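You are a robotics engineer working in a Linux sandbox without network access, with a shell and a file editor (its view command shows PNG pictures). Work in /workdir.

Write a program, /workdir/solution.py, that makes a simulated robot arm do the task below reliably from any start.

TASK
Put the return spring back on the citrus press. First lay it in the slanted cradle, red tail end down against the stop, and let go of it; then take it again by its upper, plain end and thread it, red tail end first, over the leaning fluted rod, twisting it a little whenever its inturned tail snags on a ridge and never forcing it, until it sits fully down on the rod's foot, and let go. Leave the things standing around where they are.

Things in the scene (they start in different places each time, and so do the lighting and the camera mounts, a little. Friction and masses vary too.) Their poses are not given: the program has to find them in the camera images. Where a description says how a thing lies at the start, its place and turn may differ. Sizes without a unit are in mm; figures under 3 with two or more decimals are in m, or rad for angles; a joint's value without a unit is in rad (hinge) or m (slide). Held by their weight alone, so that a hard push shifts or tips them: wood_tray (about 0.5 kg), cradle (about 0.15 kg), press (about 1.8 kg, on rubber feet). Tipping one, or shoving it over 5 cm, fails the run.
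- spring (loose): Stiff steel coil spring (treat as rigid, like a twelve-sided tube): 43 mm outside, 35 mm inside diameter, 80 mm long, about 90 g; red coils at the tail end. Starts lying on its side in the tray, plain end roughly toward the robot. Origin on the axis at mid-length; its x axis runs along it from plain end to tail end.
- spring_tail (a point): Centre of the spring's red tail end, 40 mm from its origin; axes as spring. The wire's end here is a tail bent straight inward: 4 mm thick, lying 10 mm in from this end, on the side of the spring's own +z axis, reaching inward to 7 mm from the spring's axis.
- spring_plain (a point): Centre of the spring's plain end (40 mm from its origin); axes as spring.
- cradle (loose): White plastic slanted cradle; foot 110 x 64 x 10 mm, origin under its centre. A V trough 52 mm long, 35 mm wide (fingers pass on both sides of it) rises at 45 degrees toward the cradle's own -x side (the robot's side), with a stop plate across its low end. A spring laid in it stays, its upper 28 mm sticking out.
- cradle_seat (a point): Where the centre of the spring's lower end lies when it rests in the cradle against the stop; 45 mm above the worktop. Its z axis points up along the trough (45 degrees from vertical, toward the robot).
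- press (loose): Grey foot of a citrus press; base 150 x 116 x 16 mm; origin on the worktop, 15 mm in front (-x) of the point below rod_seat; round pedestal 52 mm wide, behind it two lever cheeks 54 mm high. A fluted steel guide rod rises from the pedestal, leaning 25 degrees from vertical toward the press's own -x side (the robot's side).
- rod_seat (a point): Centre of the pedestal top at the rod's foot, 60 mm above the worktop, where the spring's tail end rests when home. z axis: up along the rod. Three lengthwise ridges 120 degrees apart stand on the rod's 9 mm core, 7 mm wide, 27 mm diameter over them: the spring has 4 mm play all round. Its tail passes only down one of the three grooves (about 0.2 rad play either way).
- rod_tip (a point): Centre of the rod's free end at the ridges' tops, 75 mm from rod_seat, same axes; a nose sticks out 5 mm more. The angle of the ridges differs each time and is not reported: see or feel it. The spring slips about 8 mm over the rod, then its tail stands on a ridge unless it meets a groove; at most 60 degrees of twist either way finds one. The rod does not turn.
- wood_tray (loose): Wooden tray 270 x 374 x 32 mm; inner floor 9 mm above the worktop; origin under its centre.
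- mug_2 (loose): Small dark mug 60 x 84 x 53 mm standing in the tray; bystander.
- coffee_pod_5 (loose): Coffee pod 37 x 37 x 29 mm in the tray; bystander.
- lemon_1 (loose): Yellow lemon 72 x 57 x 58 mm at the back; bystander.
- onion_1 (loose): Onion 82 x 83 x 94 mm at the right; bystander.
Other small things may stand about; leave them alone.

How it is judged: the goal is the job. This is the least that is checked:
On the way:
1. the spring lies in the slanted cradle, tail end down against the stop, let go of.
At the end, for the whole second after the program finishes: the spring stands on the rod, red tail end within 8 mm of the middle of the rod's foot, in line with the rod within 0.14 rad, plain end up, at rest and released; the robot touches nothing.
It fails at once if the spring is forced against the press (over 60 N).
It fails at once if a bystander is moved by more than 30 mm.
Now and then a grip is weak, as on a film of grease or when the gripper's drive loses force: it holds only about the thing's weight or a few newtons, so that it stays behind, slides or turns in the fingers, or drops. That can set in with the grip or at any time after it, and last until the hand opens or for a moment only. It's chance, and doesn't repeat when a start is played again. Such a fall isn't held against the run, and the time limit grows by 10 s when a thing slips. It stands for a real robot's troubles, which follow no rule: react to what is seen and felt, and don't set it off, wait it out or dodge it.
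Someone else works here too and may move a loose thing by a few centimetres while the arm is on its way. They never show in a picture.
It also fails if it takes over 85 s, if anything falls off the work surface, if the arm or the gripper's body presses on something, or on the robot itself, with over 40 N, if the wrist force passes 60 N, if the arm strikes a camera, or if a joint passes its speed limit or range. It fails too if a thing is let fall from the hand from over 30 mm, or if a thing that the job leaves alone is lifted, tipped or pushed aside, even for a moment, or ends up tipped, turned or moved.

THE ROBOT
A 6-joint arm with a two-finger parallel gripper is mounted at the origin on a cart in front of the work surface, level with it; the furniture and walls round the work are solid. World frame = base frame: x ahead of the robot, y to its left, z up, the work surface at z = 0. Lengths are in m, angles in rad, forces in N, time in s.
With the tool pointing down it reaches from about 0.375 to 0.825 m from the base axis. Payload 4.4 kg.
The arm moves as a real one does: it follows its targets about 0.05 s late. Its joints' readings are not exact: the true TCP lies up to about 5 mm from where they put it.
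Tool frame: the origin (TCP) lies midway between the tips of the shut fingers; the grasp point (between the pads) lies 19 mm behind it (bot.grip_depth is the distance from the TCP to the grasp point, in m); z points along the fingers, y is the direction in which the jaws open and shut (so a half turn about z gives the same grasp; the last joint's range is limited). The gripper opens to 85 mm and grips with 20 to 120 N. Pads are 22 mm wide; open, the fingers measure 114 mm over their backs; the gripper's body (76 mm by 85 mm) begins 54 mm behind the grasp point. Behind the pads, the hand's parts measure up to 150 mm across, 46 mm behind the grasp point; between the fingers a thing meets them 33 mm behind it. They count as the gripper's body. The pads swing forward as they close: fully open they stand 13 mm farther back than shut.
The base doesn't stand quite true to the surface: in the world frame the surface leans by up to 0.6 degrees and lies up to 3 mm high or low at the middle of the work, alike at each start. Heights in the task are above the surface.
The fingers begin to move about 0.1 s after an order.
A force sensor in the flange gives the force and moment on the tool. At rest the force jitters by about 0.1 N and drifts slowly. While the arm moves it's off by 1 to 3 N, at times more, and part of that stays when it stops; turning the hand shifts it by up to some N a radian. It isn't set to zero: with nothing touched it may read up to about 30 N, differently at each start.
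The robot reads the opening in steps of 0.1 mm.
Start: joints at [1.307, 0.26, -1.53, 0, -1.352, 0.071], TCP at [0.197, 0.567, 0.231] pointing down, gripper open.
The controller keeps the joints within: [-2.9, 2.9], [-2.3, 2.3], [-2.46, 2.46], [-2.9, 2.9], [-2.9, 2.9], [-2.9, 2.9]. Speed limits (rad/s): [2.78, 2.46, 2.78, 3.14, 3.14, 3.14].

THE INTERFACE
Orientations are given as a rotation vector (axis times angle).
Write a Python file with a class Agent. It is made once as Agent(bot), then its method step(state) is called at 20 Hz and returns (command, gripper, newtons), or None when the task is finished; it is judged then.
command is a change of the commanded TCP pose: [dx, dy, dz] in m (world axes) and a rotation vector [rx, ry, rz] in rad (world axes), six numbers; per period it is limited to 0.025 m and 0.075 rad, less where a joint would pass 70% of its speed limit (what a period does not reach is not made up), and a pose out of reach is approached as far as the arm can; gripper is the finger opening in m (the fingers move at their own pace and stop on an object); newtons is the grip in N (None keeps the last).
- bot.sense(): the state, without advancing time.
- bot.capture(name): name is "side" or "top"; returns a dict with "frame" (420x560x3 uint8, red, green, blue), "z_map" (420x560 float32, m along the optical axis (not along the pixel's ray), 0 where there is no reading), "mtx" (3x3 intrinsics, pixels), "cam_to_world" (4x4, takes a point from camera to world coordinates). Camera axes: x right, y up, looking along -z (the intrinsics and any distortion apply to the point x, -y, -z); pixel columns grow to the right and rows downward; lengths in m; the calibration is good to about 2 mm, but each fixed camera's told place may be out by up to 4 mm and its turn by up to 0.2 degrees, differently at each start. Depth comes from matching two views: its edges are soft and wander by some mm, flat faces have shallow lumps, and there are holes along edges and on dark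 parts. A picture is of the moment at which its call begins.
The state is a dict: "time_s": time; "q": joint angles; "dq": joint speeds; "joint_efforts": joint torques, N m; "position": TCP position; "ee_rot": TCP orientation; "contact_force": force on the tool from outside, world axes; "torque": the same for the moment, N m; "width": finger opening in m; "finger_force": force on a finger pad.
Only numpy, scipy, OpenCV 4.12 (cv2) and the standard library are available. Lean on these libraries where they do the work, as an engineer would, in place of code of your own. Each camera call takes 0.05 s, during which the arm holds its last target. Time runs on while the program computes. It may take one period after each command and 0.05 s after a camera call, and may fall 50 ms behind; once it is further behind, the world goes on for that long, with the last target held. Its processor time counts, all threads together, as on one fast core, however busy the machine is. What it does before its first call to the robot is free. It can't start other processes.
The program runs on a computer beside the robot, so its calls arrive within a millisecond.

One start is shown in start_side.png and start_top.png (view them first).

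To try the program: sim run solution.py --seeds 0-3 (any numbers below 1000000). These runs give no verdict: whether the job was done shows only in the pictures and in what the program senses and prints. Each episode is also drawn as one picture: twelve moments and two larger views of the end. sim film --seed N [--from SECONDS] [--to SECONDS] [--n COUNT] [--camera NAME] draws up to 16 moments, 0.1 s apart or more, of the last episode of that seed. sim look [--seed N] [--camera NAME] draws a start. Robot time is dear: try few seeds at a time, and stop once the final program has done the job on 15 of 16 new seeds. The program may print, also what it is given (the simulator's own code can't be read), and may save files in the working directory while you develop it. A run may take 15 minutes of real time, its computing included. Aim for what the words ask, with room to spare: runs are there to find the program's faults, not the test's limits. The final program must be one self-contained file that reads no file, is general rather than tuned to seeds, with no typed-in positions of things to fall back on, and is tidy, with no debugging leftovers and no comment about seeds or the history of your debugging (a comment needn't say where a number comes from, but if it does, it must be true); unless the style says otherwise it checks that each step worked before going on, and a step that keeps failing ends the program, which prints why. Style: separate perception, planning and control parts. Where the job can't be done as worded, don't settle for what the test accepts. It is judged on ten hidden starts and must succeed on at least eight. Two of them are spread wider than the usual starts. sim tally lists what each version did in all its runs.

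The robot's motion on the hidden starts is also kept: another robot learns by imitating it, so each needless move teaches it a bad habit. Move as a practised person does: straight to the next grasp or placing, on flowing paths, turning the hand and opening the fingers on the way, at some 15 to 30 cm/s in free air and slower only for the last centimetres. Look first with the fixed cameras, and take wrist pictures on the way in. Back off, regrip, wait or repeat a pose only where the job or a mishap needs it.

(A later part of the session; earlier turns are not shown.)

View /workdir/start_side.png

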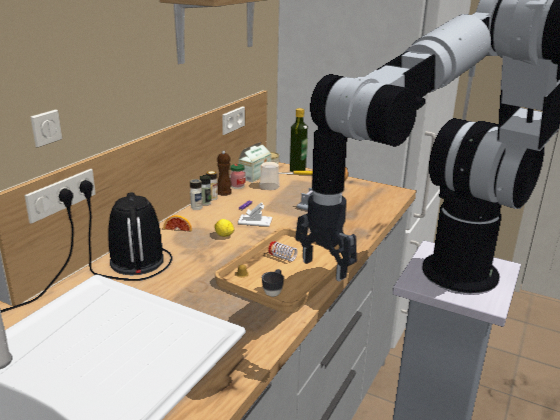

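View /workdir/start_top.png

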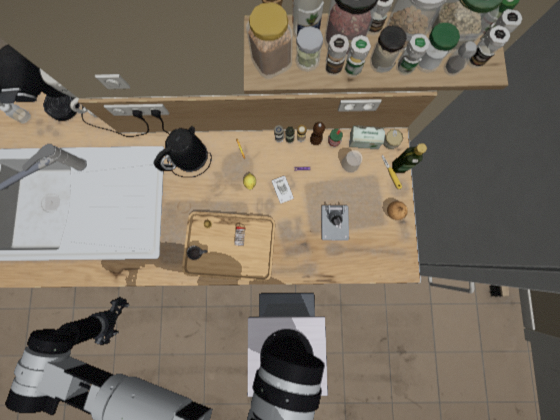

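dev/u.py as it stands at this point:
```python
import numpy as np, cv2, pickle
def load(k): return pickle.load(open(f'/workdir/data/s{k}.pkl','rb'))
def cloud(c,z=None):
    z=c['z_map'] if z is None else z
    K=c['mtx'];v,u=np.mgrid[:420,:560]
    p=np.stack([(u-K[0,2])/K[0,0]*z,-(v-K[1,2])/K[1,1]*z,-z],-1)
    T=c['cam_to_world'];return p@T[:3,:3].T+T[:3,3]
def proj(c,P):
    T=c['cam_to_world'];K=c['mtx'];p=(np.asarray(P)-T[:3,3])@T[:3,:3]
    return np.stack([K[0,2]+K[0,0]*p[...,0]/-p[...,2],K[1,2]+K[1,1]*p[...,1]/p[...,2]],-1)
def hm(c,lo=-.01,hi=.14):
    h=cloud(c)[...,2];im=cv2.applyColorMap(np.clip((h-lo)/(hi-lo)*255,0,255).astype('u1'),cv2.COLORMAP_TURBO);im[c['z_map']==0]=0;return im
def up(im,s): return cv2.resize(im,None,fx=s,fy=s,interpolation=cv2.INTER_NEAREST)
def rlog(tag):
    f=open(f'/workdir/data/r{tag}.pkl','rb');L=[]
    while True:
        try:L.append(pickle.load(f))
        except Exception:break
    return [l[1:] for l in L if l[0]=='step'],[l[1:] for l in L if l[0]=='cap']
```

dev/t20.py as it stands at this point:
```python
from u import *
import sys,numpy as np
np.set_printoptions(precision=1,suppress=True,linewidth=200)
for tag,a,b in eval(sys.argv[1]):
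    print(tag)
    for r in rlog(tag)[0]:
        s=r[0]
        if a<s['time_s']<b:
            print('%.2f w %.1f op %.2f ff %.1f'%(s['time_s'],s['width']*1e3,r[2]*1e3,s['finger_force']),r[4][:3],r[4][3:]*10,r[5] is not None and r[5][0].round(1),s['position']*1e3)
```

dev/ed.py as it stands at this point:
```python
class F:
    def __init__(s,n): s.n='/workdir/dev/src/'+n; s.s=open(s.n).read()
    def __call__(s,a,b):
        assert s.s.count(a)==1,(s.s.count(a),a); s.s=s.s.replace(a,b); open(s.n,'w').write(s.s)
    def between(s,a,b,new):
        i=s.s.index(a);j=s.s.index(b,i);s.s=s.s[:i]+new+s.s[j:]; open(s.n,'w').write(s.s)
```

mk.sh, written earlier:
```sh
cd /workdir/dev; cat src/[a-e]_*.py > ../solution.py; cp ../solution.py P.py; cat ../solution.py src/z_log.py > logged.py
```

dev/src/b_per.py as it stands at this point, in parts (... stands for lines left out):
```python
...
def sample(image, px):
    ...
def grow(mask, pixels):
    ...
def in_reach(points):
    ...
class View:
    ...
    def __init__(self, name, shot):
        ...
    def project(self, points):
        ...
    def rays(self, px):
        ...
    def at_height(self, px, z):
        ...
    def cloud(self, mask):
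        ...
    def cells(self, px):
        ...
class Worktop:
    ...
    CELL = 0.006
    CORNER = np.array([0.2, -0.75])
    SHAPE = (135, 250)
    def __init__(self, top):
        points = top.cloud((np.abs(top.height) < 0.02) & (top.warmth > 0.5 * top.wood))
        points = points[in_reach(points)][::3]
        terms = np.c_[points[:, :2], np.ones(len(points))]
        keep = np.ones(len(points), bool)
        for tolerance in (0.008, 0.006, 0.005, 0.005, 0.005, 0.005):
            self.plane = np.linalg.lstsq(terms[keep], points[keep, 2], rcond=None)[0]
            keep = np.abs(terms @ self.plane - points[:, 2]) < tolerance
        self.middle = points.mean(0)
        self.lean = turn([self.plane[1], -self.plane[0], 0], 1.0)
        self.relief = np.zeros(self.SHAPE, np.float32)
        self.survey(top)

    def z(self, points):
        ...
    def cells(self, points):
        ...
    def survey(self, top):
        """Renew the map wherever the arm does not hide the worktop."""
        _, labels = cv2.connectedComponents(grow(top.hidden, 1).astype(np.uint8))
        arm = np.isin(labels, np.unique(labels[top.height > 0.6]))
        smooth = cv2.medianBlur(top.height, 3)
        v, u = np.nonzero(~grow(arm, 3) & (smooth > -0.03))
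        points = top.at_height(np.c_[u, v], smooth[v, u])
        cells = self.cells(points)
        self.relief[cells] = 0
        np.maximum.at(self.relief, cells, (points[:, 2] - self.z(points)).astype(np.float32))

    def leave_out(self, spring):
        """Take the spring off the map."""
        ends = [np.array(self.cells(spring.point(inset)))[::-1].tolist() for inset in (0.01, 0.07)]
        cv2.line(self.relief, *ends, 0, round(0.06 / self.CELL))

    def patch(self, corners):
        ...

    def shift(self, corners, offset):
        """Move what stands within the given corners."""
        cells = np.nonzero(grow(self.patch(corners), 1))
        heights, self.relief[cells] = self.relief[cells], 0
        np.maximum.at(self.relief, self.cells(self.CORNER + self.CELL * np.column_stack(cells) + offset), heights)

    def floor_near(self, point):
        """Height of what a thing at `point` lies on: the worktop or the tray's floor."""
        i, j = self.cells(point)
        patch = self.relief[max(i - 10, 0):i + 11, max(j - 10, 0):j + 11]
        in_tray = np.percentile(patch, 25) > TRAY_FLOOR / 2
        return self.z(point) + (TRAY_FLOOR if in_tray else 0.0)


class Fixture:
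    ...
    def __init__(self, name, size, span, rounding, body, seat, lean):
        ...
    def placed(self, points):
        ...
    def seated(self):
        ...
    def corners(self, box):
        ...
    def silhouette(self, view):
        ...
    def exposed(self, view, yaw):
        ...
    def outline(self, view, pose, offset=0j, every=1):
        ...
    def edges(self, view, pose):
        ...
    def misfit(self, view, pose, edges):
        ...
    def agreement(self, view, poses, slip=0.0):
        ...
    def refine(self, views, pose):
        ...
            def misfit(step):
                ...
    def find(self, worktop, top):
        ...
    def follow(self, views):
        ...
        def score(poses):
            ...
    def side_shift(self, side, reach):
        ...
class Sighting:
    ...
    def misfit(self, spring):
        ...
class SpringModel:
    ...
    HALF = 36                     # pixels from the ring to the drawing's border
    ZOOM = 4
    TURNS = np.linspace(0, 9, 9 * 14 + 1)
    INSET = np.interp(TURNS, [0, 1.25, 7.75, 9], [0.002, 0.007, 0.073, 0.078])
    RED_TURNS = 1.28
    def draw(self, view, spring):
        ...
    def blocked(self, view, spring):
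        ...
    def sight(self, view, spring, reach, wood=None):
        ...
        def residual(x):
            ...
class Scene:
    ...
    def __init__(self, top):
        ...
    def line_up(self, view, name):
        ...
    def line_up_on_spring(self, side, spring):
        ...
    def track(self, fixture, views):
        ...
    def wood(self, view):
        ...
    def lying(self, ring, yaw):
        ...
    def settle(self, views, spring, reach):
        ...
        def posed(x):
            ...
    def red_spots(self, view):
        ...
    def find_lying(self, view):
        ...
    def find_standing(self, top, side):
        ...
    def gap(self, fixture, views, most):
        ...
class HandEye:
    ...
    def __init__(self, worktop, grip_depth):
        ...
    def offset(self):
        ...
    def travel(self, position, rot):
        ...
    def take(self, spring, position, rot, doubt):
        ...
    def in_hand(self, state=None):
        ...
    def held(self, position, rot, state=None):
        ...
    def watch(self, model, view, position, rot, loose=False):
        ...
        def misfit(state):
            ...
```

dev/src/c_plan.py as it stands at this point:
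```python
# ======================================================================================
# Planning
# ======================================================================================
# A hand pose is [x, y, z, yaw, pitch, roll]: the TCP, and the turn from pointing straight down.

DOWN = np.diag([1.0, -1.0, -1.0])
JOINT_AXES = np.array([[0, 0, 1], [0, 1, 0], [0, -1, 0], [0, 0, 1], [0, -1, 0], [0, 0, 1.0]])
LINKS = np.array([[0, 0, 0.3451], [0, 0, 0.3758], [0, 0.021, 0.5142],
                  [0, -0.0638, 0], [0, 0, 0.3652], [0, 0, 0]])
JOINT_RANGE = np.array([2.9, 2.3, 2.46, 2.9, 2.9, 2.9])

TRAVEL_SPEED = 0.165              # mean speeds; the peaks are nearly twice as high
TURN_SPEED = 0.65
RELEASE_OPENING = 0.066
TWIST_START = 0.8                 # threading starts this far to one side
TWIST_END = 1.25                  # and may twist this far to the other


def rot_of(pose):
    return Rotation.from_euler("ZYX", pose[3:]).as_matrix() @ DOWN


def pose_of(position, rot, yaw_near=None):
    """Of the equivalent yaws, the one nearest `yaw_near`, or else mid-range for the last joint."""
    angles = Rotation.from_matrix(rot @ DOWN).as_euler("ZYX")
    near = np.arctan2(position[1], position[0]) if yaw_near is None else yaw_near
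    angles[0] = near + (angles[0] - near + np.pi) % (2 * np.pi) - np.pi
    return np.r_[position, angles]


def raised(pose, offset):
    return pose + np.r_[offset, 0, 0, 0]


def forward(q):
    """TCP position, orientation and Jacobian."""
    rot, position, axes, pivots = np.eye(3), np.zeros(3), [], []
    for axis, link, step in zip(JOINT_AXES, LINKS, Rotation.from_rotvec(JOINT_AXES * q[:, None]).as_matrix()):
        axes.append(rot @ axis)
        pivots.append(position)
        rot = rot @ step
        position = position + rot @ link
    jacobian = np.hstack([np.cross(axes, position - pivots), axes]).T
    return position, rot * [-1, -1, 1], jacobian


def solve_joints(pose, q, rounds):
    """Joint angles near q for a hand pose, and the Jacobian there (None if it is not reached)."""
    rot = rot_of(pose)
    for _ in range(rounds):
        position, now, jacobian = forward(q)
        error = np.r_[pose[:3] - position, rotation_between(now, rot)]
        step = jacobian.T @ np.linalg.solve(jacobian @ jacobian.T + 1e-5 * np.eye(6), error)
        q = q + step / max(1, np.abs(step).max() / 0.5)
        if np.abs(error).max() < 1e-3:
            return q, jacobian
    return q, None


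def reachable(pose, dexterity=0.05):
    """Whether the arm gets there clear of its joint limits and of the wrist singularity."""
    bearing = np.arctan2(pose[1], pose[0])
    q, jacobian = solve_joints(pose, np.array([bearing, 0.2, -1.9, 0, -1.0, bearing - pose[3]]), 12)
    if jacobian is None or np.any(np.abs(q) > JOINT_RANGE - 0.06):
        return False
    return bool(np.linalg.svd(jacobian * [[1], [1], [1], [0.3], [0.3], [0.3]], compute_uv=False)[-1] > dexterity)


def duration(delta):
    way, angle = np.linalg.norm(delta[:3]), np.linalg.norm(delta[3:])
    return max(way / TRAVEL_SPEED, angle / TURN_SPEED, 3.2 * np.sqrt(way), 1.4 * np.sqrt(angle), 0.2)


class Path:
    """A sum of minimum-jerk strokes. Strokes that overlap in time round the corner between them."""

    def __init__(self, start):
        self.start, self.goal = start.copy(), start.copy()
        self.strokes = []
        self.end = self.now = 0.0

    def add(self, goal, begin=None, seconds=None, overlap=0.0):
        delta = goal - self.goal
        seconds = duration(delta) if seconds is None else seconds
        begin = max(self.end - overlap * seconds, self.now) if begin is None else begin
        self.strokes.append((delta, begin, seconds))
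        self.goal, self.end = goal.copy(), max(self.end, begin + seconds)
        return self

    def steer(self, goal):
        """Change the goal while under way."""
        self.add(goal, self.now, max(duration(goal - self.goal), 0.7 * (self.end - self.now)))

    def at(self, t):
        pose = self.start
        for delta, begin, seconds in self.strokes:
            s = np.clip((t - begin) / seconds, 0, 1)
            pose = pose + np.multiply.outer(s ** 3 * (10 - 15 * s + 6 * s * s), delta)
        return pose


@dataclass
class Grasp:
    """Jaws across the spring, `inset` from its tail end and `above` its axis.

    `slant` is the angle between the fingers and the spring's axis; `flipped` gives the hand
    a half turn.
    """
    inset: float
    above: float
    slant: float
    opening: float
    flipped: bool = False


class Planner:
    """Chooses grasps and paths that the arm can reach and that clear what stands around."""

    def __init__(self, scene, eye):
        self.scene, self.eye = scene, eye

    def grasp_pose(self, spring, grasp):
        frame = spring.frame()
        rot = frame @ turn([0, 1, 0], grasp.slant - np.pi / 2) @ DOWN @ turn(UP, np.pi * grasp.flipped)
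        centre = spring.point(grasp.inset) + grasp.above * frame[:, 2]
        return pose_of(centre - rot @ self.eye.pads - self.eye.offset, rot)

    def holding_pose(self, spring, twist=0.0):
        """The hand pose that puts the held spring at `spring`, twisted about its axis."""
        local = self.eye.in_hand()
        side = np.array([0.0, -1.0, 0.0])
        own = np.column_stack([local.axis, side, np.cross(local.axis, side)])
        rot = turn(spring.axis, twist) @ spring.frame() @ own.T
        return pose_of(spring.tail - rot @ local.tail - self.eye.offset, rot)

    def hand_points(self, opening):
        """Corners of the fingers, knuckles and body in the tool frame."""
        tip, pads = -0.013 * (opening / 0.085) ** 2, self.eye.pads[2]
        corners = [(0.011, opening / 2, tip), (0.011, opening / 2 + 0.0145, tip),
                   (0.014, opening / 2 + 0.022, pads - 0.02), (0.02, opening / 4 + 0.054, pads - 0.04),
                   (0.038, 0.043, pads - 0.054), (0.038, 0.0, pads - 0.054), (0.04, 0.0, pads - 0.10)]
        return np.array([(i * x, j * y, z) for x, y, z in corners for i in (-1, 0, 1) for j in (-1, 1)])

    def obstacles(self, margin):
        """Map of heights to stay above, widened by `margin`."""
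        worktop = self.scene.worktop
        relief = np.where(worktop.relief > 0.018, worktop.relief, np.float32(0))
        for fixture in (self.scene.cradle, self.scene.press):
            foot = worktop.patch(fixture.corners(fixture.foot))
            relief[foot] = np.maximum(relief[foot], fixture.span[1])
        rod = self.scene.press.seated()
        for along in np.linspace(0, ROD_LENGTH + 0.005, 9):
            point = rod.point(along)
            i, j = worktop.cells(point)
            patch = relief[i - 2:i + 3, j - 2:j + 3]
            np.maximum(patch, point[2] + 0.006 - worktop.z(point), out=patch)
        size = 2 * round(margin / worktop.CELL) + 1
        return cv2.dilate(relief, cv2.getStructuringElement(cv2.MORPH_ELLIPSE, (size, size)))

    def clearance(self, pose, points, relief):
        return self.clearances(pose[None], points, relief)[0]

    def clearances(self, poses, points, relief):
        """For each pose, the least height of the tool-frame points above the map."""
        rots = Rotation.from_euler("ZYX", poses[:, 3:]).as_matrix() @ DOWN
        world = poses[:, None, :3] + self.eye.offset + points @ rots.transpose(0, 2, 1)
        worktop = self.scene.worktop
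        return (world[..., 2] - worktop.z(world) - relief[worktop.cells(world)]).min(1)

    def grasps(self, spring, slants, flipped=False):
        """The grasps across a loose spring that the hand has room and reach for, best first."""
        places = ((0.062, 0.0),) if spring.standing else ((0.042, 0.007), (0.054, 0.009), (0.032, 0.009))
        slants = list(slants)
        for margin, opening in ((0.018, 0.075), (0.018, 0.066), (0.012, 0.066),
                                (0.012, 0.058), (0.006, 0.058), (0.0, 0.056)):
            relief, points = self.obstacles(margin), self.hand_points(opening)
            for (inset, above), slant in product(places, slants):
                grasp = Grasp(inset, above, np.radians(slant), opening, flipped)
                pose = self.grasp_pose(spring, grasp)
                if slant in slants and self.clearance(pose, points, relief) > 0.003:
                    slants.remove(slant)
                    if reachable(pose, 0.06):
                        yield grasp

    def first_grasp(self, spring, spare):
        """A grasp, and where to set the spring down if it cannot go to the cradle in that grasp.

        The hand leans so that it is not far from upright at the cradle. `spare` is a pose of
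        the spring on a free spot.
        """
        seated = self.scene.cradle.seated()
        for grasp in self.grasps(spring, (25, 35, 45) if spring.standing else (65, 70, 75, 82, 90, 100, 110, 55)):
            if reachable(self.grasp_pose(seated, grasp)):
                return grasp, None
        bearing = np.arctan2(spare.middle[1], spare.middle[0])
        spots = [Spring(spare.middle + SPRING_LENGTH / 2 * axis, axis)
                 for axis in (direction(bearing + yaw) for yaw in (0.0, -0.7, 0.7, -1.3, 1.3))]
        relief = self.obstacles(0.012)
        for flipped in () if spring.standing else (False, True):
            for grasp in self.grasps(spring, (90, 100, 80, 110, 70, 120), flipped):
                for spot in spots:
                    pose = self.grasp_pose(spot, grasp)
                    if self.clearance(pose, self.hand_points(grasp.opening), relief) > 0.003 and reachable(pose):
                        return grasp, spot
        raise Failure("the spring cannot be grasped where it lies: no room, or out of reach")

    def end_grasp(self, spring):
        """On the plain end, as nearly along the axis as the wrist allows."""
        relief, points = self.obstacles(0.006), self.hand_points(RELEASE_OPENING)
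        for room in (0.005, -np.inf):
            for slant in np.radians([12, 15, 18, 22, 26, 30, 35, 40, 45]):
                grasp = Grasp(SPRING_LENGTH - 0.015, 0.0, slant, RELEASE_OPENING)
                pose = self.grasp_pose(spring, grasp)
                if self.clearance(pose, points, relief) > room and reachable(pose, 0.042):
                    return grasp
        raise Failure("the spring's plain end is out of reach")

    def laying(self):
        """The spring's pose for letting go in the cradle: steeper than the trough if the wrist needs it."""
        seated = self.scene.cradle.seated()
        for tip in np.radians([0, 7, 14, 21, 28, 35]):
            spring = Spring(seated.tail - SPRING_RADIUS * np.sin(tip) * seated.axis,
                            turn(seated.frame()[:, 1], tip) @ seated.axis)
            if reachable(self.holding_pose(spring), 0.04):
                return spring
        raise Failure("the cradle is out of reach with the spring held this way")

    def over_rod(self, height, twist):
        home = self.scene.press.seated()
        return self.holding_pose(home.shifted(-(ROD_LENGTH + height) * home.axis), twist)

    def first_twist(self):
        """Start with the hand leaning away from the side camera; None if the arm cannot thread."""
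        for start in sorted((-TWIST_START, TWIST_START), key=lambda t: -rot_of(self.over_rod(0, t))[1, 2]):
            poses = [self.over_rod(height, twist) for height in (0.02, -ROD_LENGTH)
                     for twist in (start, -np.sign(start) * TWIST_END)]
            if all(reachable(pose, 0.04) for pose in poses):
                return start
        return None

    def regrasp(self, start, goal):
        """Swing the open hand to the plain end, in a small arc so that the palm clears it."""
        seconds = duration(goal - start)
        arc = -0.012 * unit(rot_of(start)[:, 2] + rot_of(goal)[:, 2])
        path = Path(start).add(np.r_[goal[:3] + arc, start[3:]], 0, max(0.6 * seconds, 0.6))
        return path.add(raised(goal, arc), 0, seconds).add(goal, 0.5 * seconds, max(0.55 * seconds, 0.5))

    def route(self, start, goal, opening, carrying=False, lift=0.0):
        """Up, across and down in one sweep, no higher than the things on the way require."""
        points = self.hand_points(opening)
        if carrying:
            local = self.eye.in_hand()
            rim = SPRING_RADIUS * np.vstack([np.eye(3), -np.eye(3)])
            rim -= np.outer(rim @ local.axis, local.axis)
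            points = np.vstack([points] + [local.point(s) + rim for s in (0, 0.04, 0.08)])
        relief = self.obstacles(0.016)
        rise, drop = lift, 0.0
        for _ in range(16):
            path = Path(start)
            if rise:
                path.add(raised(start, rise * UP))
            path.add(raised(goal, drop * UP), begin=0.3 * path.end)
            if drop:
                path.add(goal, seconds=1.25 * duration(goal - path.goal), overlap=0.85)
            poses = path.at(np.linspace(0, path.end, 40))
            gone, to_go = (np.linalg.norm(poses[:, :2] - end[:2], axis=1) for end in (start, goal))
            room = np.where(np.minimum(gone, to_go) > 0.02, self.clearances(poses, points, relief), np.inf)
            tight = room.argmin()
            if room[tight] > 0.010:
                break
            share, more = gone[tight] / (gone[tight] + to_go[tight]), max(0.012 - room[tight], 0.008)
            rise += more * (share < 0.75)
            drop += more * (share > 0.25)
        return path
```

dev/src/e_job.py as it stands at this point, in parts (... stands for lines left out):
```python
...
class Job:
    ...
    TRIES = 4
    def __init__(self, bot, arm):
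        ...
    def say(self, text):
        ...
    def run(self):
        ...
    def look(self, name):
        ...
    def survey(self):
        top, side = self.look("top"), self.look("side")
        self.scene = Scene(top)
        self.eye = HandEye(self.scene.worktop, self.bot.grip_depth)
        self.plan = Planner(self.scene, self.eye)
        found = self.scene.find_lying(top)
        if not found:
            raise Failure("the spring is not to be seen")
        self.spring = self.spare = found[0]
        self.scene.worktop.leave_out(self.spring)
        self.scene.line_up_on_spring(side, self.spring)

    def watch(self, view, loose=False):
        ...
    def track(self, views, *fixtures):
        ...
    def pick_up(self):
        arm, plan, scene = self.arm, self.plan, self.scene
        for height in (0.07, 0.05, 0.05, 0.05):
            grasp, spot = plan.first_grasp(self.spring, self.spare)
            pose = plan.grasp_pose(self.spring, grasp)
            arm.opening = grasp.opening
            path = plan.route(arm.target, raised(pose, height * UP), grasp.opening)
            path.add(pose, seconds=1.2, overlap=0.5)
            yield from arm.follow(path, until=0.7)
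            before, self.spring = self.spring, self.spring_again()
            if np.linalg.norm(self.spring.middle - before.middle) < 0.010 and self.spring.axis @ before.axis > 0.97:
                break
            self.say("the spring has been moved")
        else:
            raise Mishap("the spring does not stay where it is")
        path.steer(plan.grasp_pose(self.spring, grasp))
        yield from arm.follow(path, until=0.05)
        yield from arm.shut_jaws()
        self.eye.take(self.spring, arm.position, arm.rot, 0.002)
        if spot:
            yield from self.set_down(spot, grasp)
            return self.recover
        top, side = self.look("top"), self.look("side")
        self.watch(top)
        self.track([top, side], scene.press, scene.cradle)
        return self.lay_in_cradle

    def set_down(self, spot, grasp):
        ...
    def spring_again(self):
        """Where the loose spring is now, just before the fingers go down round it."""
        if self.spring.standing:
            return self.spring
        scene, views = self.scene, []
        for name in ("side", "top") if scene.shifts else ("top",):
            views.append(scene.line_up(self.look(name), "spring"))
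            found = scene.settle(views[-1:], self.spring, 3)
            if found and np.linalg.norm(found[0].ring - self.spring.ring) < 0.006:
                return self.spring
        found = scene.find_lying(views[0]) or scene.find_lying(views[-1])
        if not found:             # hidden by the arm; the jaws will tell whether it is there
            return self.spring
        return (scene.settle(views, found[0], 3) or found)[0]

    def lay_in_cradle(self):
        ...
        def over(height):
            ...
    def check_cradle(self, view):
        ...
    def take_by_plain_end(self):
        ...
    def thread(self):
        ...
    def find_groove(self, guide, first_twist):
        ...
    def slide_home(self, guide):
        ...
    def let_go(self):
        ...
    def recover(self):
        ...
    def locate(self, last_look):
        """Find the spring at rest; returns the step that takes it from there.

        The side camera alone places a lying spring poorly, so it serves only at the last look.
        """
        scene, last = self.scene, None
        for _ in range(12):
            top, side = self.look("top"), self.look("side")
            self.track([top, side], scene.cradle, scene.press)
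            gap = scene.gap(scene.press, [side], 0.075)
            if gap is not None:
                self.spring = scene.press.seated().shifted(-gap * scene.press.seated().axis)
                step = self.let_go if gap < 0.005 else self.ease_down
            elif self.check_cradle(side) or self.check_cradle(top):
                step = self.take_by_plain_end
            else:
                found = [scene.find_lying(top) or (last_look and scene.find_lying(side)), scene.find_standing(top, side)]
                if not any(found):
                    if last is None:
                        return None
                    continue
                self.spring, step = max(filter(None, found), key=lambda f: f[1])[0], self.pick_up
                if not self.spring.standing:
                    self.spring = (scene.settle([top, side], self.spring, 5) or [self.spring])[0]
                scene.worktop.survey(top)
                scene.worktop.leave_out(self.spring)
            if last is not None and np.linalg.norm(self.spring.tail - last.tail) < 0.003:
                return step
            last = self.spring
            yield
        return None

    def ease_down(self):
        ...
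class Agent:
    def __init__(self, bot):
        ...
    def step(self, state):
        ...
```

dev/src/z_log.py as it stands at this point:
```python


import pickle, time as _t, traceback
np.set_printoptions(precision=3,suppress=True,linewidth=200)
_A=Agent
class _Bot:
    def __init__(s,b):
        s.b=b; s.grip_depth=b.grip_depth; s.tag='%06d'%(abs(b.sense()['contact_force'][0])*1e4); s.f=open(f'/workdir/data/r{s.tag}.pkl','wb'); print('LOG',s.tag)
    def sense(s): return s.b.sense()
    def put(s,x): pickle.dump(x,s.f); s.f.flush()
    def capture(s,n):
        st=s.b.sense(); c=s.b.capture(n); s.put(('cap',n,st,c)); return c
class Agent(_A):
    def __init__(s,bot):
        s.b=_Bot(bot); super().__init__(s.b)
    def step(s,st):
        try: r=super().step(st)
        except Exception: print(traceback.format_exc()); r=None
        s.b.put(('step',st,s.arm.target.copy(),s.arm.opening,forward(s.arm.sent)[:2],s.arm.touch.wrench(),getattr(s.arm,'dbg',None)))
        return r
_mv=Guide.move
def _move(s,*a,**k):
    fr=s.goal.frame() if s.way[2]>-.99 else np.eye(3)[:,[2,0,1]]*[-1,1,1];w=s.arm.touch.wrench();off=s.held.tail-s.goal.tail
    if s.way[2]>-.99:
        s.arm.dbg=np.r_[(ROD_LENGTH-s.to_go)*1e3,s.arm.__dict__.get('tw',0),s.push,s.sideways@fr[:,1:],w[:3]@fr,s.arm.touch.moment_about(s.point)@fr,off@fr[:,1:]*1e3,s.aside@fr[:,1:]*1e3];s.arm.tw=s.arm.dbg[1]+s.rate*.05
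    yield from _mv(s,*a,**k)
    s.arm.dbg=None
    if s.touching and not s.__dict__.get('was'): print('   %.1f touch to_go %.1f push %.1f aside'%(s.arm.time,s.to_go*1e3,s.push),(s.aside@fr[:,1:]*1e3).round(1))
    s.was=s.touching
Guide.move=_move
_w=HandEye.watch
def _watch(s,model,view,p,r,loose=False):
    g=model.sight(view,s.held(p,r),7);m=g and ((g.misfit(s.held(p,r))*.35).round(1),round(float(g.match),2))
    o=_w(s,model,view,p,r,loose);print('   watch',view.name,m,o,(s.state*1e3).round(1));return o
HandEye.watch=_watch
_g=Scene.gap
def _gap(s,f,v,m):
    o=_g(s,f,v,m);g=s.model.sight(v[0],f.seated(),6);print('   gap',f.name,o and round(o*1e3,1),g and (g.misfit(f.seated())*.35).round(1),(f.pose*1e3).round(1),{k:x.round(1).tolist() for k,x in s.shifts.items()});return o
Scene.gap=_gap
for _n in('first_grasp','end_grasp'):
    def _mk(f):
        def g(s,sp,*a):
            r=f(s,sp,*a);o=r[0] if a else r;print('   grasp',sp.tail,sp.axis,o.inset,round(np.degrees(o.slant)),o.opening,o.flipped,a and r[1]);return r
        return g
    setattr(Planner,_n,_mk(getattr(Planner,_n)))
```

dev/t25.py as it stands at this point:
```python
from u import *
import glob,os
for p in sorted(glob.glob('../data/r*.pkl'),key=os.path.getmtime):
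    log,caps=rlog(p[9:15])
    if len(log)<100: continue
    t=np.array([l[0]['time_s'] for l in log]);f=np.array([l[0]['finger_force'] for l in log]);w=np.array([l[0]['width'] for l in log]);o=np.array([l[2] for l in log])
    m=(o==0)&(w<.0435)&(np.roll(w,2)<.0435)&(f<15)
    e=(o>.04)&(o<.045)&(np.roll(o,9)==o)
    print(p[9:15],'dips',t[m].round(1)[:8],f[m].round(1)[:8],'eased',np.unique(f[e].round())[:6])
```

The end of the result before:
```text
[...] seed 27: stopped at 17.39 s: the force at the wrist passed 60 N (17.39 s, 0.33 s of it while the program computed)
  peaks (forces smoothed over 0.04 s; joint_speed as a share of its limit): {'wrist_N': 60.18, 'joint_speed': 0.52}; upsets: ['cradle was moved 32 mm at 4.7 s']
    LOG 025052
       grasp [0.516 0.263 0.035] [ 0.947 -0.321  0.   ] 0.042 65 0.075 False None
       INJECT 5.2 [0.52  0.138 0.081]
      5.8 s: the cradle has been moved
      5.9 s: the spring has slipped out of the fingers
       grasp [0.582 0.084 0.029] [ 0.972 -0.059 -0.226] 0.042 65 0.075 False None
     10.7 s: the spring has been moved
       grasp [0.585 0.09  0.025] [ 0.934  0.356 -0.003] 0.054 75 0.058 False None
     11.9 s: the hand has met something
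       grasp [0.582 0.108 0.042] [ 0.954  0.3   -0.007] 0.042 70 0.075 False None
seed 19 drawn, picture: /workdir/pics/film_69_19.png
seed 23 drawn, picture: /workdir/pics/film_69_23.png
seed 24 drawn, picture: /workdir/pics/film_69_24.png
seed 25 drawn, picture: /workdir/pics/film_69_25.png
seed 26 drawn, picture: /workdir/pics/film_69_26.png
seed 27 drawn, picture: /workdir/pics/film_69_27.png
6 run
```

```bash
cd /workdir/dev; cat > t28.py <<'E'
from u import *
from P import *
ims=[]
for tag,t0,Pt in (('116532',6,[.5,.09,.02]),('025052',6,[.55,.09,.02]),('014918',8,[.57,-.3,.02])):
    log,caps=rlog(tag);row=[]
    top=View('top',caps[0][2]);sc=Scene(top);i,j=sc.worktop.cells(np.array(Pt));r=sc.worktop.relief[i-22:i+22,j-22:j+22][::-1,::-1];row.append(cv2.resize(cv2.applyColorMap(np.clip(r/.06*255,0,255).astype('u1'),cv2.COLORMAP_TURBO),(300,300),interpolation=0))
    cs=[x for x in caps if x[1]['time_s']>t0];print([(n,round(s['time_s'],1)) for n,s,c in cs])
    for n,s,c in (cs[:2]+cs[-9:] if len(cs)>11 else cs):
        u,w=proj(c,Pt);im=cv2.resize(cv2.getRectSubPix(c['frame'][...,::-1].copy(),(75,75),(float(u),float(w))),None,fx=4,fy=4,interpolation=cv2.INTER_CUBIC);cv2.putText(im,'%.1f'%s['time_s'],(3,15),0,.6,(0,255,255),2);row.append(im)
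    while len(row)%6: row.append(row[0]*0)
    ims+=row
cv2.imwrite('../b.png',np.vstack([np.hstack(ims[i:i+6]) for i in range(0,len(ims),6)]))
E
python3 t28.py; python3 t20.py "(('116532',10.6,12),('025052',11.5,12.1),('025052',16.9,18))"
```

View /workdir/b.png

```text
[('top', 7.3), ('side', 7.3), ('top', 9.0), ('side', 9.1), ('top', 9.2), ('side', 9.3), ('side', 10.7)]
[('top', 7.1), ('side', 7.2), ('top', 8.9), ('side', 9.0), ('top', 9.2), ('side', 9.2), ('side', 10.7), ('top', 10.8), ('side', 11.7), ('top', 12.7), ('side', 12.8), ('top', 14.6), ('side', 14.6), ('top', 14.7), ('side', 14.8), ('side', 16.4)]
[('top', 8.8), ('side', 8.9), ('top', 10.8), ('side', 10.9), ('top', 11.0), ('side', 11.1)]
116532
10.62 w 75.0 op 75.00 ff 0.0 [-11.3   3.4  -2.6] [-0.7 -1.1  3.1] False [500.1  81.7  73.6]
10.68 w 75.0 op 75.00 ff 0.0 [-11.8   2.2  -1.1] [-0.7 -1.3  3.3] False [500.8  80.3  67.5]
10.78 w 75.0 op 75.00 ff 0.0 [-12.9   3.1  -1.8] [-0.6 -0.4  3.1] False [501.2  79.7  60.3]
10.82 w 75.0 op 75.00 ff 0.0 [-12.1   3.6  -1.7] [-0.4 -1.   3.3] False [502.8  80.   58.6]
10.88 w 75.0 op 75.00 ff 0.0 [-11.3   2.6  -0.9] [-0.5 -1.1  3.2] False [504.3  80.4  56.1]
10.93 w 75.0 op 75.00 ff 0.0 [-11.8   3.3  -1.2] [-0.6 -0.9  3.2] False [505.1  80.6  52.6]
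10.97 w 75.0 op 75.00 ff 0.0 [-11.6   2.4  -1.6] [-0.6 -0.9  3.2] False [505.4  80.7  48. ]
11.03 w 75.0 op 75.00 ff 0.0 [-12.    3.6  -0.4] [-0.3 -0.8  3.2] False [505.1  80.6  42.7]
11.07 w 75.0 op 75.00 ff 0.0 [-12.4   3.4  -1.2] [-0.3 -0.9  3.2] False [504.3  80.5  37.1]
11.12 w 75.0 op 75.00 ff 0.0 [-12.8   2.1  -1.7] [-0.5 -0.9  3.3] False [503.3  80.2  31.7]
11.18 w 75.0 op 75.00 ff 0.0 [-11.9   2.9  -1.1] [-0.4 -0.8  3.1] False [502.2  80.   26.9]
11.22 w 75.0 op 75.00 ff 9.2 [-12.2   3.6  14.5] [-8.1 -8.5  3.8] False [501.5  79.9  23.2]
025052
11.53 w 57.9 op 58.00 ff 0.0 [-5.3 -4.   2.1] [-1.8  3.  -0.6] False [540.8  75.7  59.3]
11.58 w 57.9 op 58.00 ff 0.0 [-5.6 -4.3  2.9] [-1.6  2.9 -0.6] False [540.4  74.6  57.1]
11.63 w 57.9 op 58.00 ff 0.0 [-5.4 -3.9  3.7] [-1.6  2.7 -0.1] False [540.2  73.7  54.4]
11.68 w 57.9 op 58.00 ff 0.0 [-4.4 -3.8  2.7] [-1.6  2.8 -0.3] False [540.   73.   51.4]
11.73 w 57.9 op 58.00 ff 0.0 [-4.3 -3.7  3.6] [-1.6  3.  -0.4] False [540.   72.5  48.1]
11.83 w 57.9 op 58.00 ff 0.0 [-4.9 -2.9  2.8] [-1.7  2.9 -0.4] False [538.2  71.8  40.9]
11.88 w 57.9 op 58.00 ff 2.6 [-7.  -2.5  8.8] [2.2 4.4 0.6] False [538.5  71.8  38.1]
11.93 w 58.1 op 58.00 ff 17.5 [-9.   5.1 40.2] [29.2  0.3  3.8] False [540.2  72.   36.1]
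11.98 w 57.9 op 58.00 ff 0.0 [-3.4 -3.2  3.3] [-1.5  2.  -0.4] False [540.4  71.9  33.6]
12.03 w 57.9 op 58.00 ff 0.0 [-3.2 -3.1  2.6] [-1.5  2.1 -0.5] False [540.   71.8  33.2]
12.08 w 57.9 op 58.00 ff 0.0 [-5.4 -3.3  2.2] [-1.7  3.2 -0.3] False [538.8  71.8  35.1]
025052
16.93 w 75.0 op 75.00 ff 0.0 [-5.  -3.2  2.8] [-1.8  3.3 -0.6] False [548.2  96.3  33.7]
16.98 w 75.0 op 75.00 ff 0.0 [-4.8 -3.2  3.3] [-1.7  3.2 -0.5] False [547.7  96.1  30.6]
17.03 w 75.0 op 75.00 ff 0.0 [-4.7 -3.9  2.8] [-1.6  3.1 -0.3] False [547.5  96.1  28.8]
17.08 w 75.0 op 75.00 ff 0.0 [-5.3 -3.8  3.5] [-1.8  3.3 -0.5] False [547.7  96.3  28.1]
17.13 w 75.0 op 0.00 ff 0.0 [-4.4 -3.4  3.6] [-1.4  2.9 -0.4] False [547.9  96.6  28.2]
17.18 w 75.0 op 0.00 ff 0.0 [-4.9 -3.4  3.8] [-1.5  3.2 -0.4] False [547.9  97.   28.2]
17.23 w 75.0 op 0.00 ff 0.0 [-4.9 -3.2  3.8] [-1.6  3.1 -0.4] False [547.9  97.2  28.2]
17.28 w 69.3 op 0.00 ff 2.0 [-6.7 -0.3  7.3] [6.6 5.3 2.1] False [547.8  97.4  28.2]
17.33 w 62.2 op 0.00 ff 23.0 [-13.    9.5  49.5] [43.4 -2.7  8.9] False [548.3  97.7  28.5]
17.38 w 56.9 op 0.00 ff 34.3 [-17.5  11.1  71.7] [56.6 -4.8 12.6] False [549.2  98.3  29. ]
```

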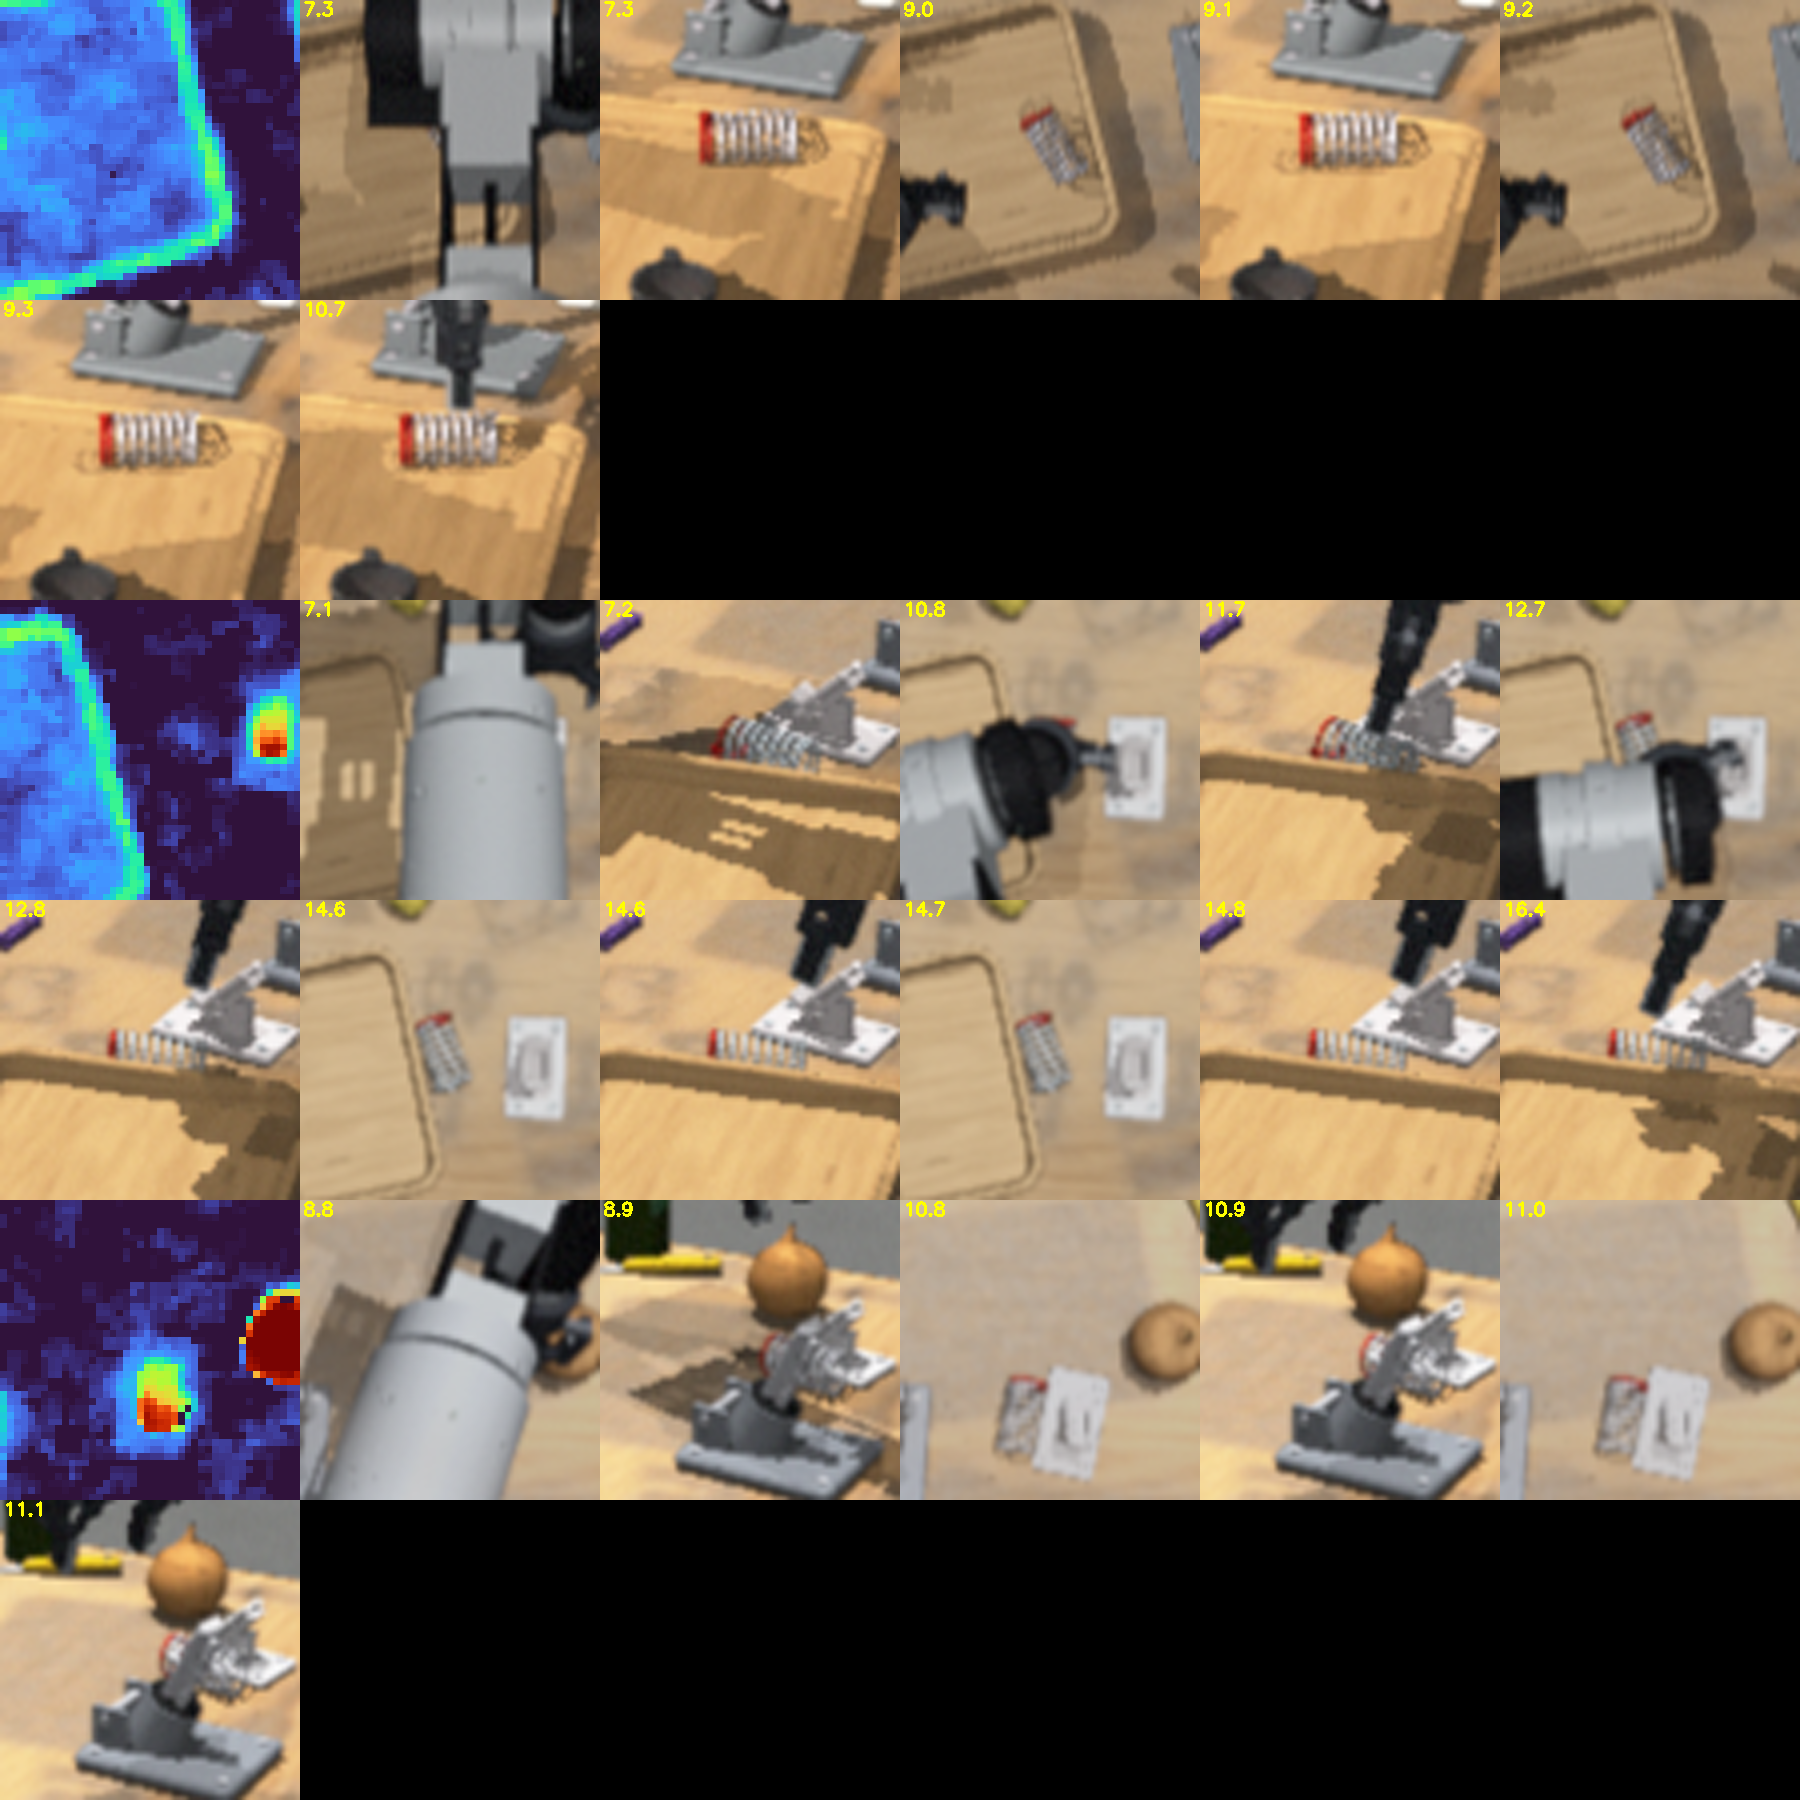

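```bash
cd /workdir/dev; cat > e26.py <<'E'
from ed import F
f=F('b_per.py')
f('''        self.relief = np.zeros(self.SHAPE, np.float32)
        self.survey(top)
''','''        self.relief = self.survey(top)
''')
f('"""Renew the map wherever the arm does not hide the worktop."""','"""Heights above the plane, leaving out the arm."""')
f('''        cells = self.cells(points)
        self.relief[cells] = 0
        np.maximum.at(self.relief, cells, (points[:, 2] - self.z(points)).astype(np.float32))
''','''        relief = np.zeros(self.SHAPE, np.float32)
        np.maximum.at(relief, self.cells(points), (points[:, 2] - self.z(points)).astype(np.float32))
        return relief
''')
f("cv2.line(self.relief, *ends, 0, round(0.06 / self.CELL))","floor = self.floor_near(spring.middle) - self.z(spring.middle)\n        cv2.line(self.relief, *ends, float(floor), round(0.06 / self.CELL))")
f("patch = self.relief[max(i - 10, 0):i + 11, max(j - 10, 0):j + 11]","patch = self.relief[max(i - 7, 0):i + 8, max(j - 7, 0):j + 8]")
f('''    def floor_near(self, point):''','''    def screens(self, point, eye):
        """Whether something on the map stands between a point and a camera."""
        ray = point + np.arange(0.025, 0.15, 0.004)[:, None] * unit(eye - point)
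        return bool(np.any(ray[:, 2] - self.z(ray) < self.relief[self.cells(ray)]))

    def floor_near(self, point):''')
f=F('c_plan.py')
f('''        """Corners of the fingers, knuckles and body in the tool frame."""
        tip, pads = -0.013 * (opening / 0.085) ** 2, self.eye.pads[2]''','''        """Corners of the fingers, knuckles and body in the tool frame, the tips as when on the spring."""
        tip, pads = -0.003, self.eye.pads[2]''')
f('''        """Map of heights to stay above, widened by `margin`."""''','''        """Map of heights to stay above, widened by `margin`. Thin rims read low, so all is raised."""''')
f("worktop.relief > 0.018, worktop.relief, np","worktop.relief > 0.018, worktop.relief + np.float32(0.005), np")
f=F('e_job.py')
f('''                if not self.spring.standing:
                    self.spring = (scene.settle([top, side], self.spring, 5) or [self.spring])[0]
                scene.worktop.survey(top)
                scene.worktop.leave_out(self.spring)
''','')
f("path.add(pose, seconds=1.2, overlap=0.5)","path.add(pose, seconds=1.2 if grasp.opening > 0.06 else 2.2, overlap=0.5)")
f('''        for name in ("side", "top") if scene.shifts else ("top",):
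''','''        from_side = scene.shifts and not scene.worktop.screens(self.spring.ring - 0.012 * UP, self.side_eye)
        for name in ("side", "top") if from_side else ("top",):
''')
f("        self.scene.line_up_on_spring(side, self.spring)\n","        self.scene.line_up_on_spring(side, self.spring)\n        self.side_eye = side.eye\n")
f=F('z_log.py')
f("c=s.b.capture(n); s.put(('cap',n,st,c)); return c","c=s.b.capture(n); s.n=getattr(s,'n',0)+1; s.n<32 and s.put(('cap',n,st,c)); return c")
E
python3 e26.py; sh mk.sh; cat > t29.py <<'E'
from u import *
from P import *
import glob,os
for p in sorted(glob.glob('../data/r*.pkl'),key=os.path.getmtime):
    log,caps=rlog(p[9:15]);top=View('top',caps[0][2]);side=View('side',caps[1][2]);sc=Scene(top);sp=sc.find_lying(top)[0];sc.worktop.leave_out(sp)
    eye=HandEye(sc.worktop,.019);pl=Planner(sc,eye);g,s=pl.first_grasp(sp,sp);e=pl.end_grasp(sc.cradle.seated())
    print(p[9:15],round((sp.tail[2]-sc.worktop.z(sp.tail))*1e3),round((sc.worktop.floor_near(sp.middle)-sc.worktop.z(sp.middle))*1e3),g.inset,round(np.degrees(g.slant)),g.opening,s,round(np.degrees(e.slant)),sc.worktop.screens(sp.ring-.012*UP,side.eye))
E
python3 t29.py
```

```text
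012155 30 9 0.042 70 0.075 None 12 False
040996 30 9 0.042 65 0.075 None 15 False
045825 30 9 0.042 70 0.075 None 15 False
003446 30 9 0.042 65 0.075 None 12 False
043864 30 9 0.042 70 0.075 None 26 False
018698 30 9 0.042 70 0.075 None 12 False
103328 30 9 0.042 65 0.075 None 15 False
024293 31 9 0.042 65 0.066 None 12 False
029933 30 9 0.042 65 0.075 None 22 False
067539 30 9 0.042 65 0.075 None 12 False
002306 30 9 0.042 65 0.075 None 12 False
044503 30 9 0.042 65 0.075 None 15 False
037622 30 9 0.042 65 0.075 None 30 False
055941 30 9 0.042 70 0.075 None 12 False
023552 30 9 0.042 65 0.075 None 12 False
064487 30 9 0.042 70 0.075 None 15 False
080910 31 9 0.042 65 0.075 None 18 False
021202 31 9 0.032 65 0.075 None 12 False
092797 30 9 0.042 110 0.066 None 15 False
006225 30 9 0.042 65 0.075 None 12 False
037915 30 9 0.042 75 0.075 None 12 False
132863 30 9 0.042 65 0.075 None 12 False
112125 30 9 0.042 70 0.075 None 15 False
050310 30 9 0.042 70 0.075 None 12 False
018470 30 9 0.042 70 0.075 None 12 False
096126 30 9 0.042 70 0.075 None 15 False
057183 30 9 0.042 65 0.058 None 12 False
036526 30 9 0.042 70 0.075 None 12 False
048082 30 9 0.042 70 0.075 None 12 False
116532 30 9 0.042 70 0.075 None 12 False
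014918 30 9 0.042 65 0.075 None 12 False
037485 31 9 0.042 65 0.075 None 22 False
025052 30 9 0.042 65 0.075 None 18 False
009025 30 9 0.042 70 0.075 None 12 False
048542 31 9 0.042 65 0.075 None 12 False
```

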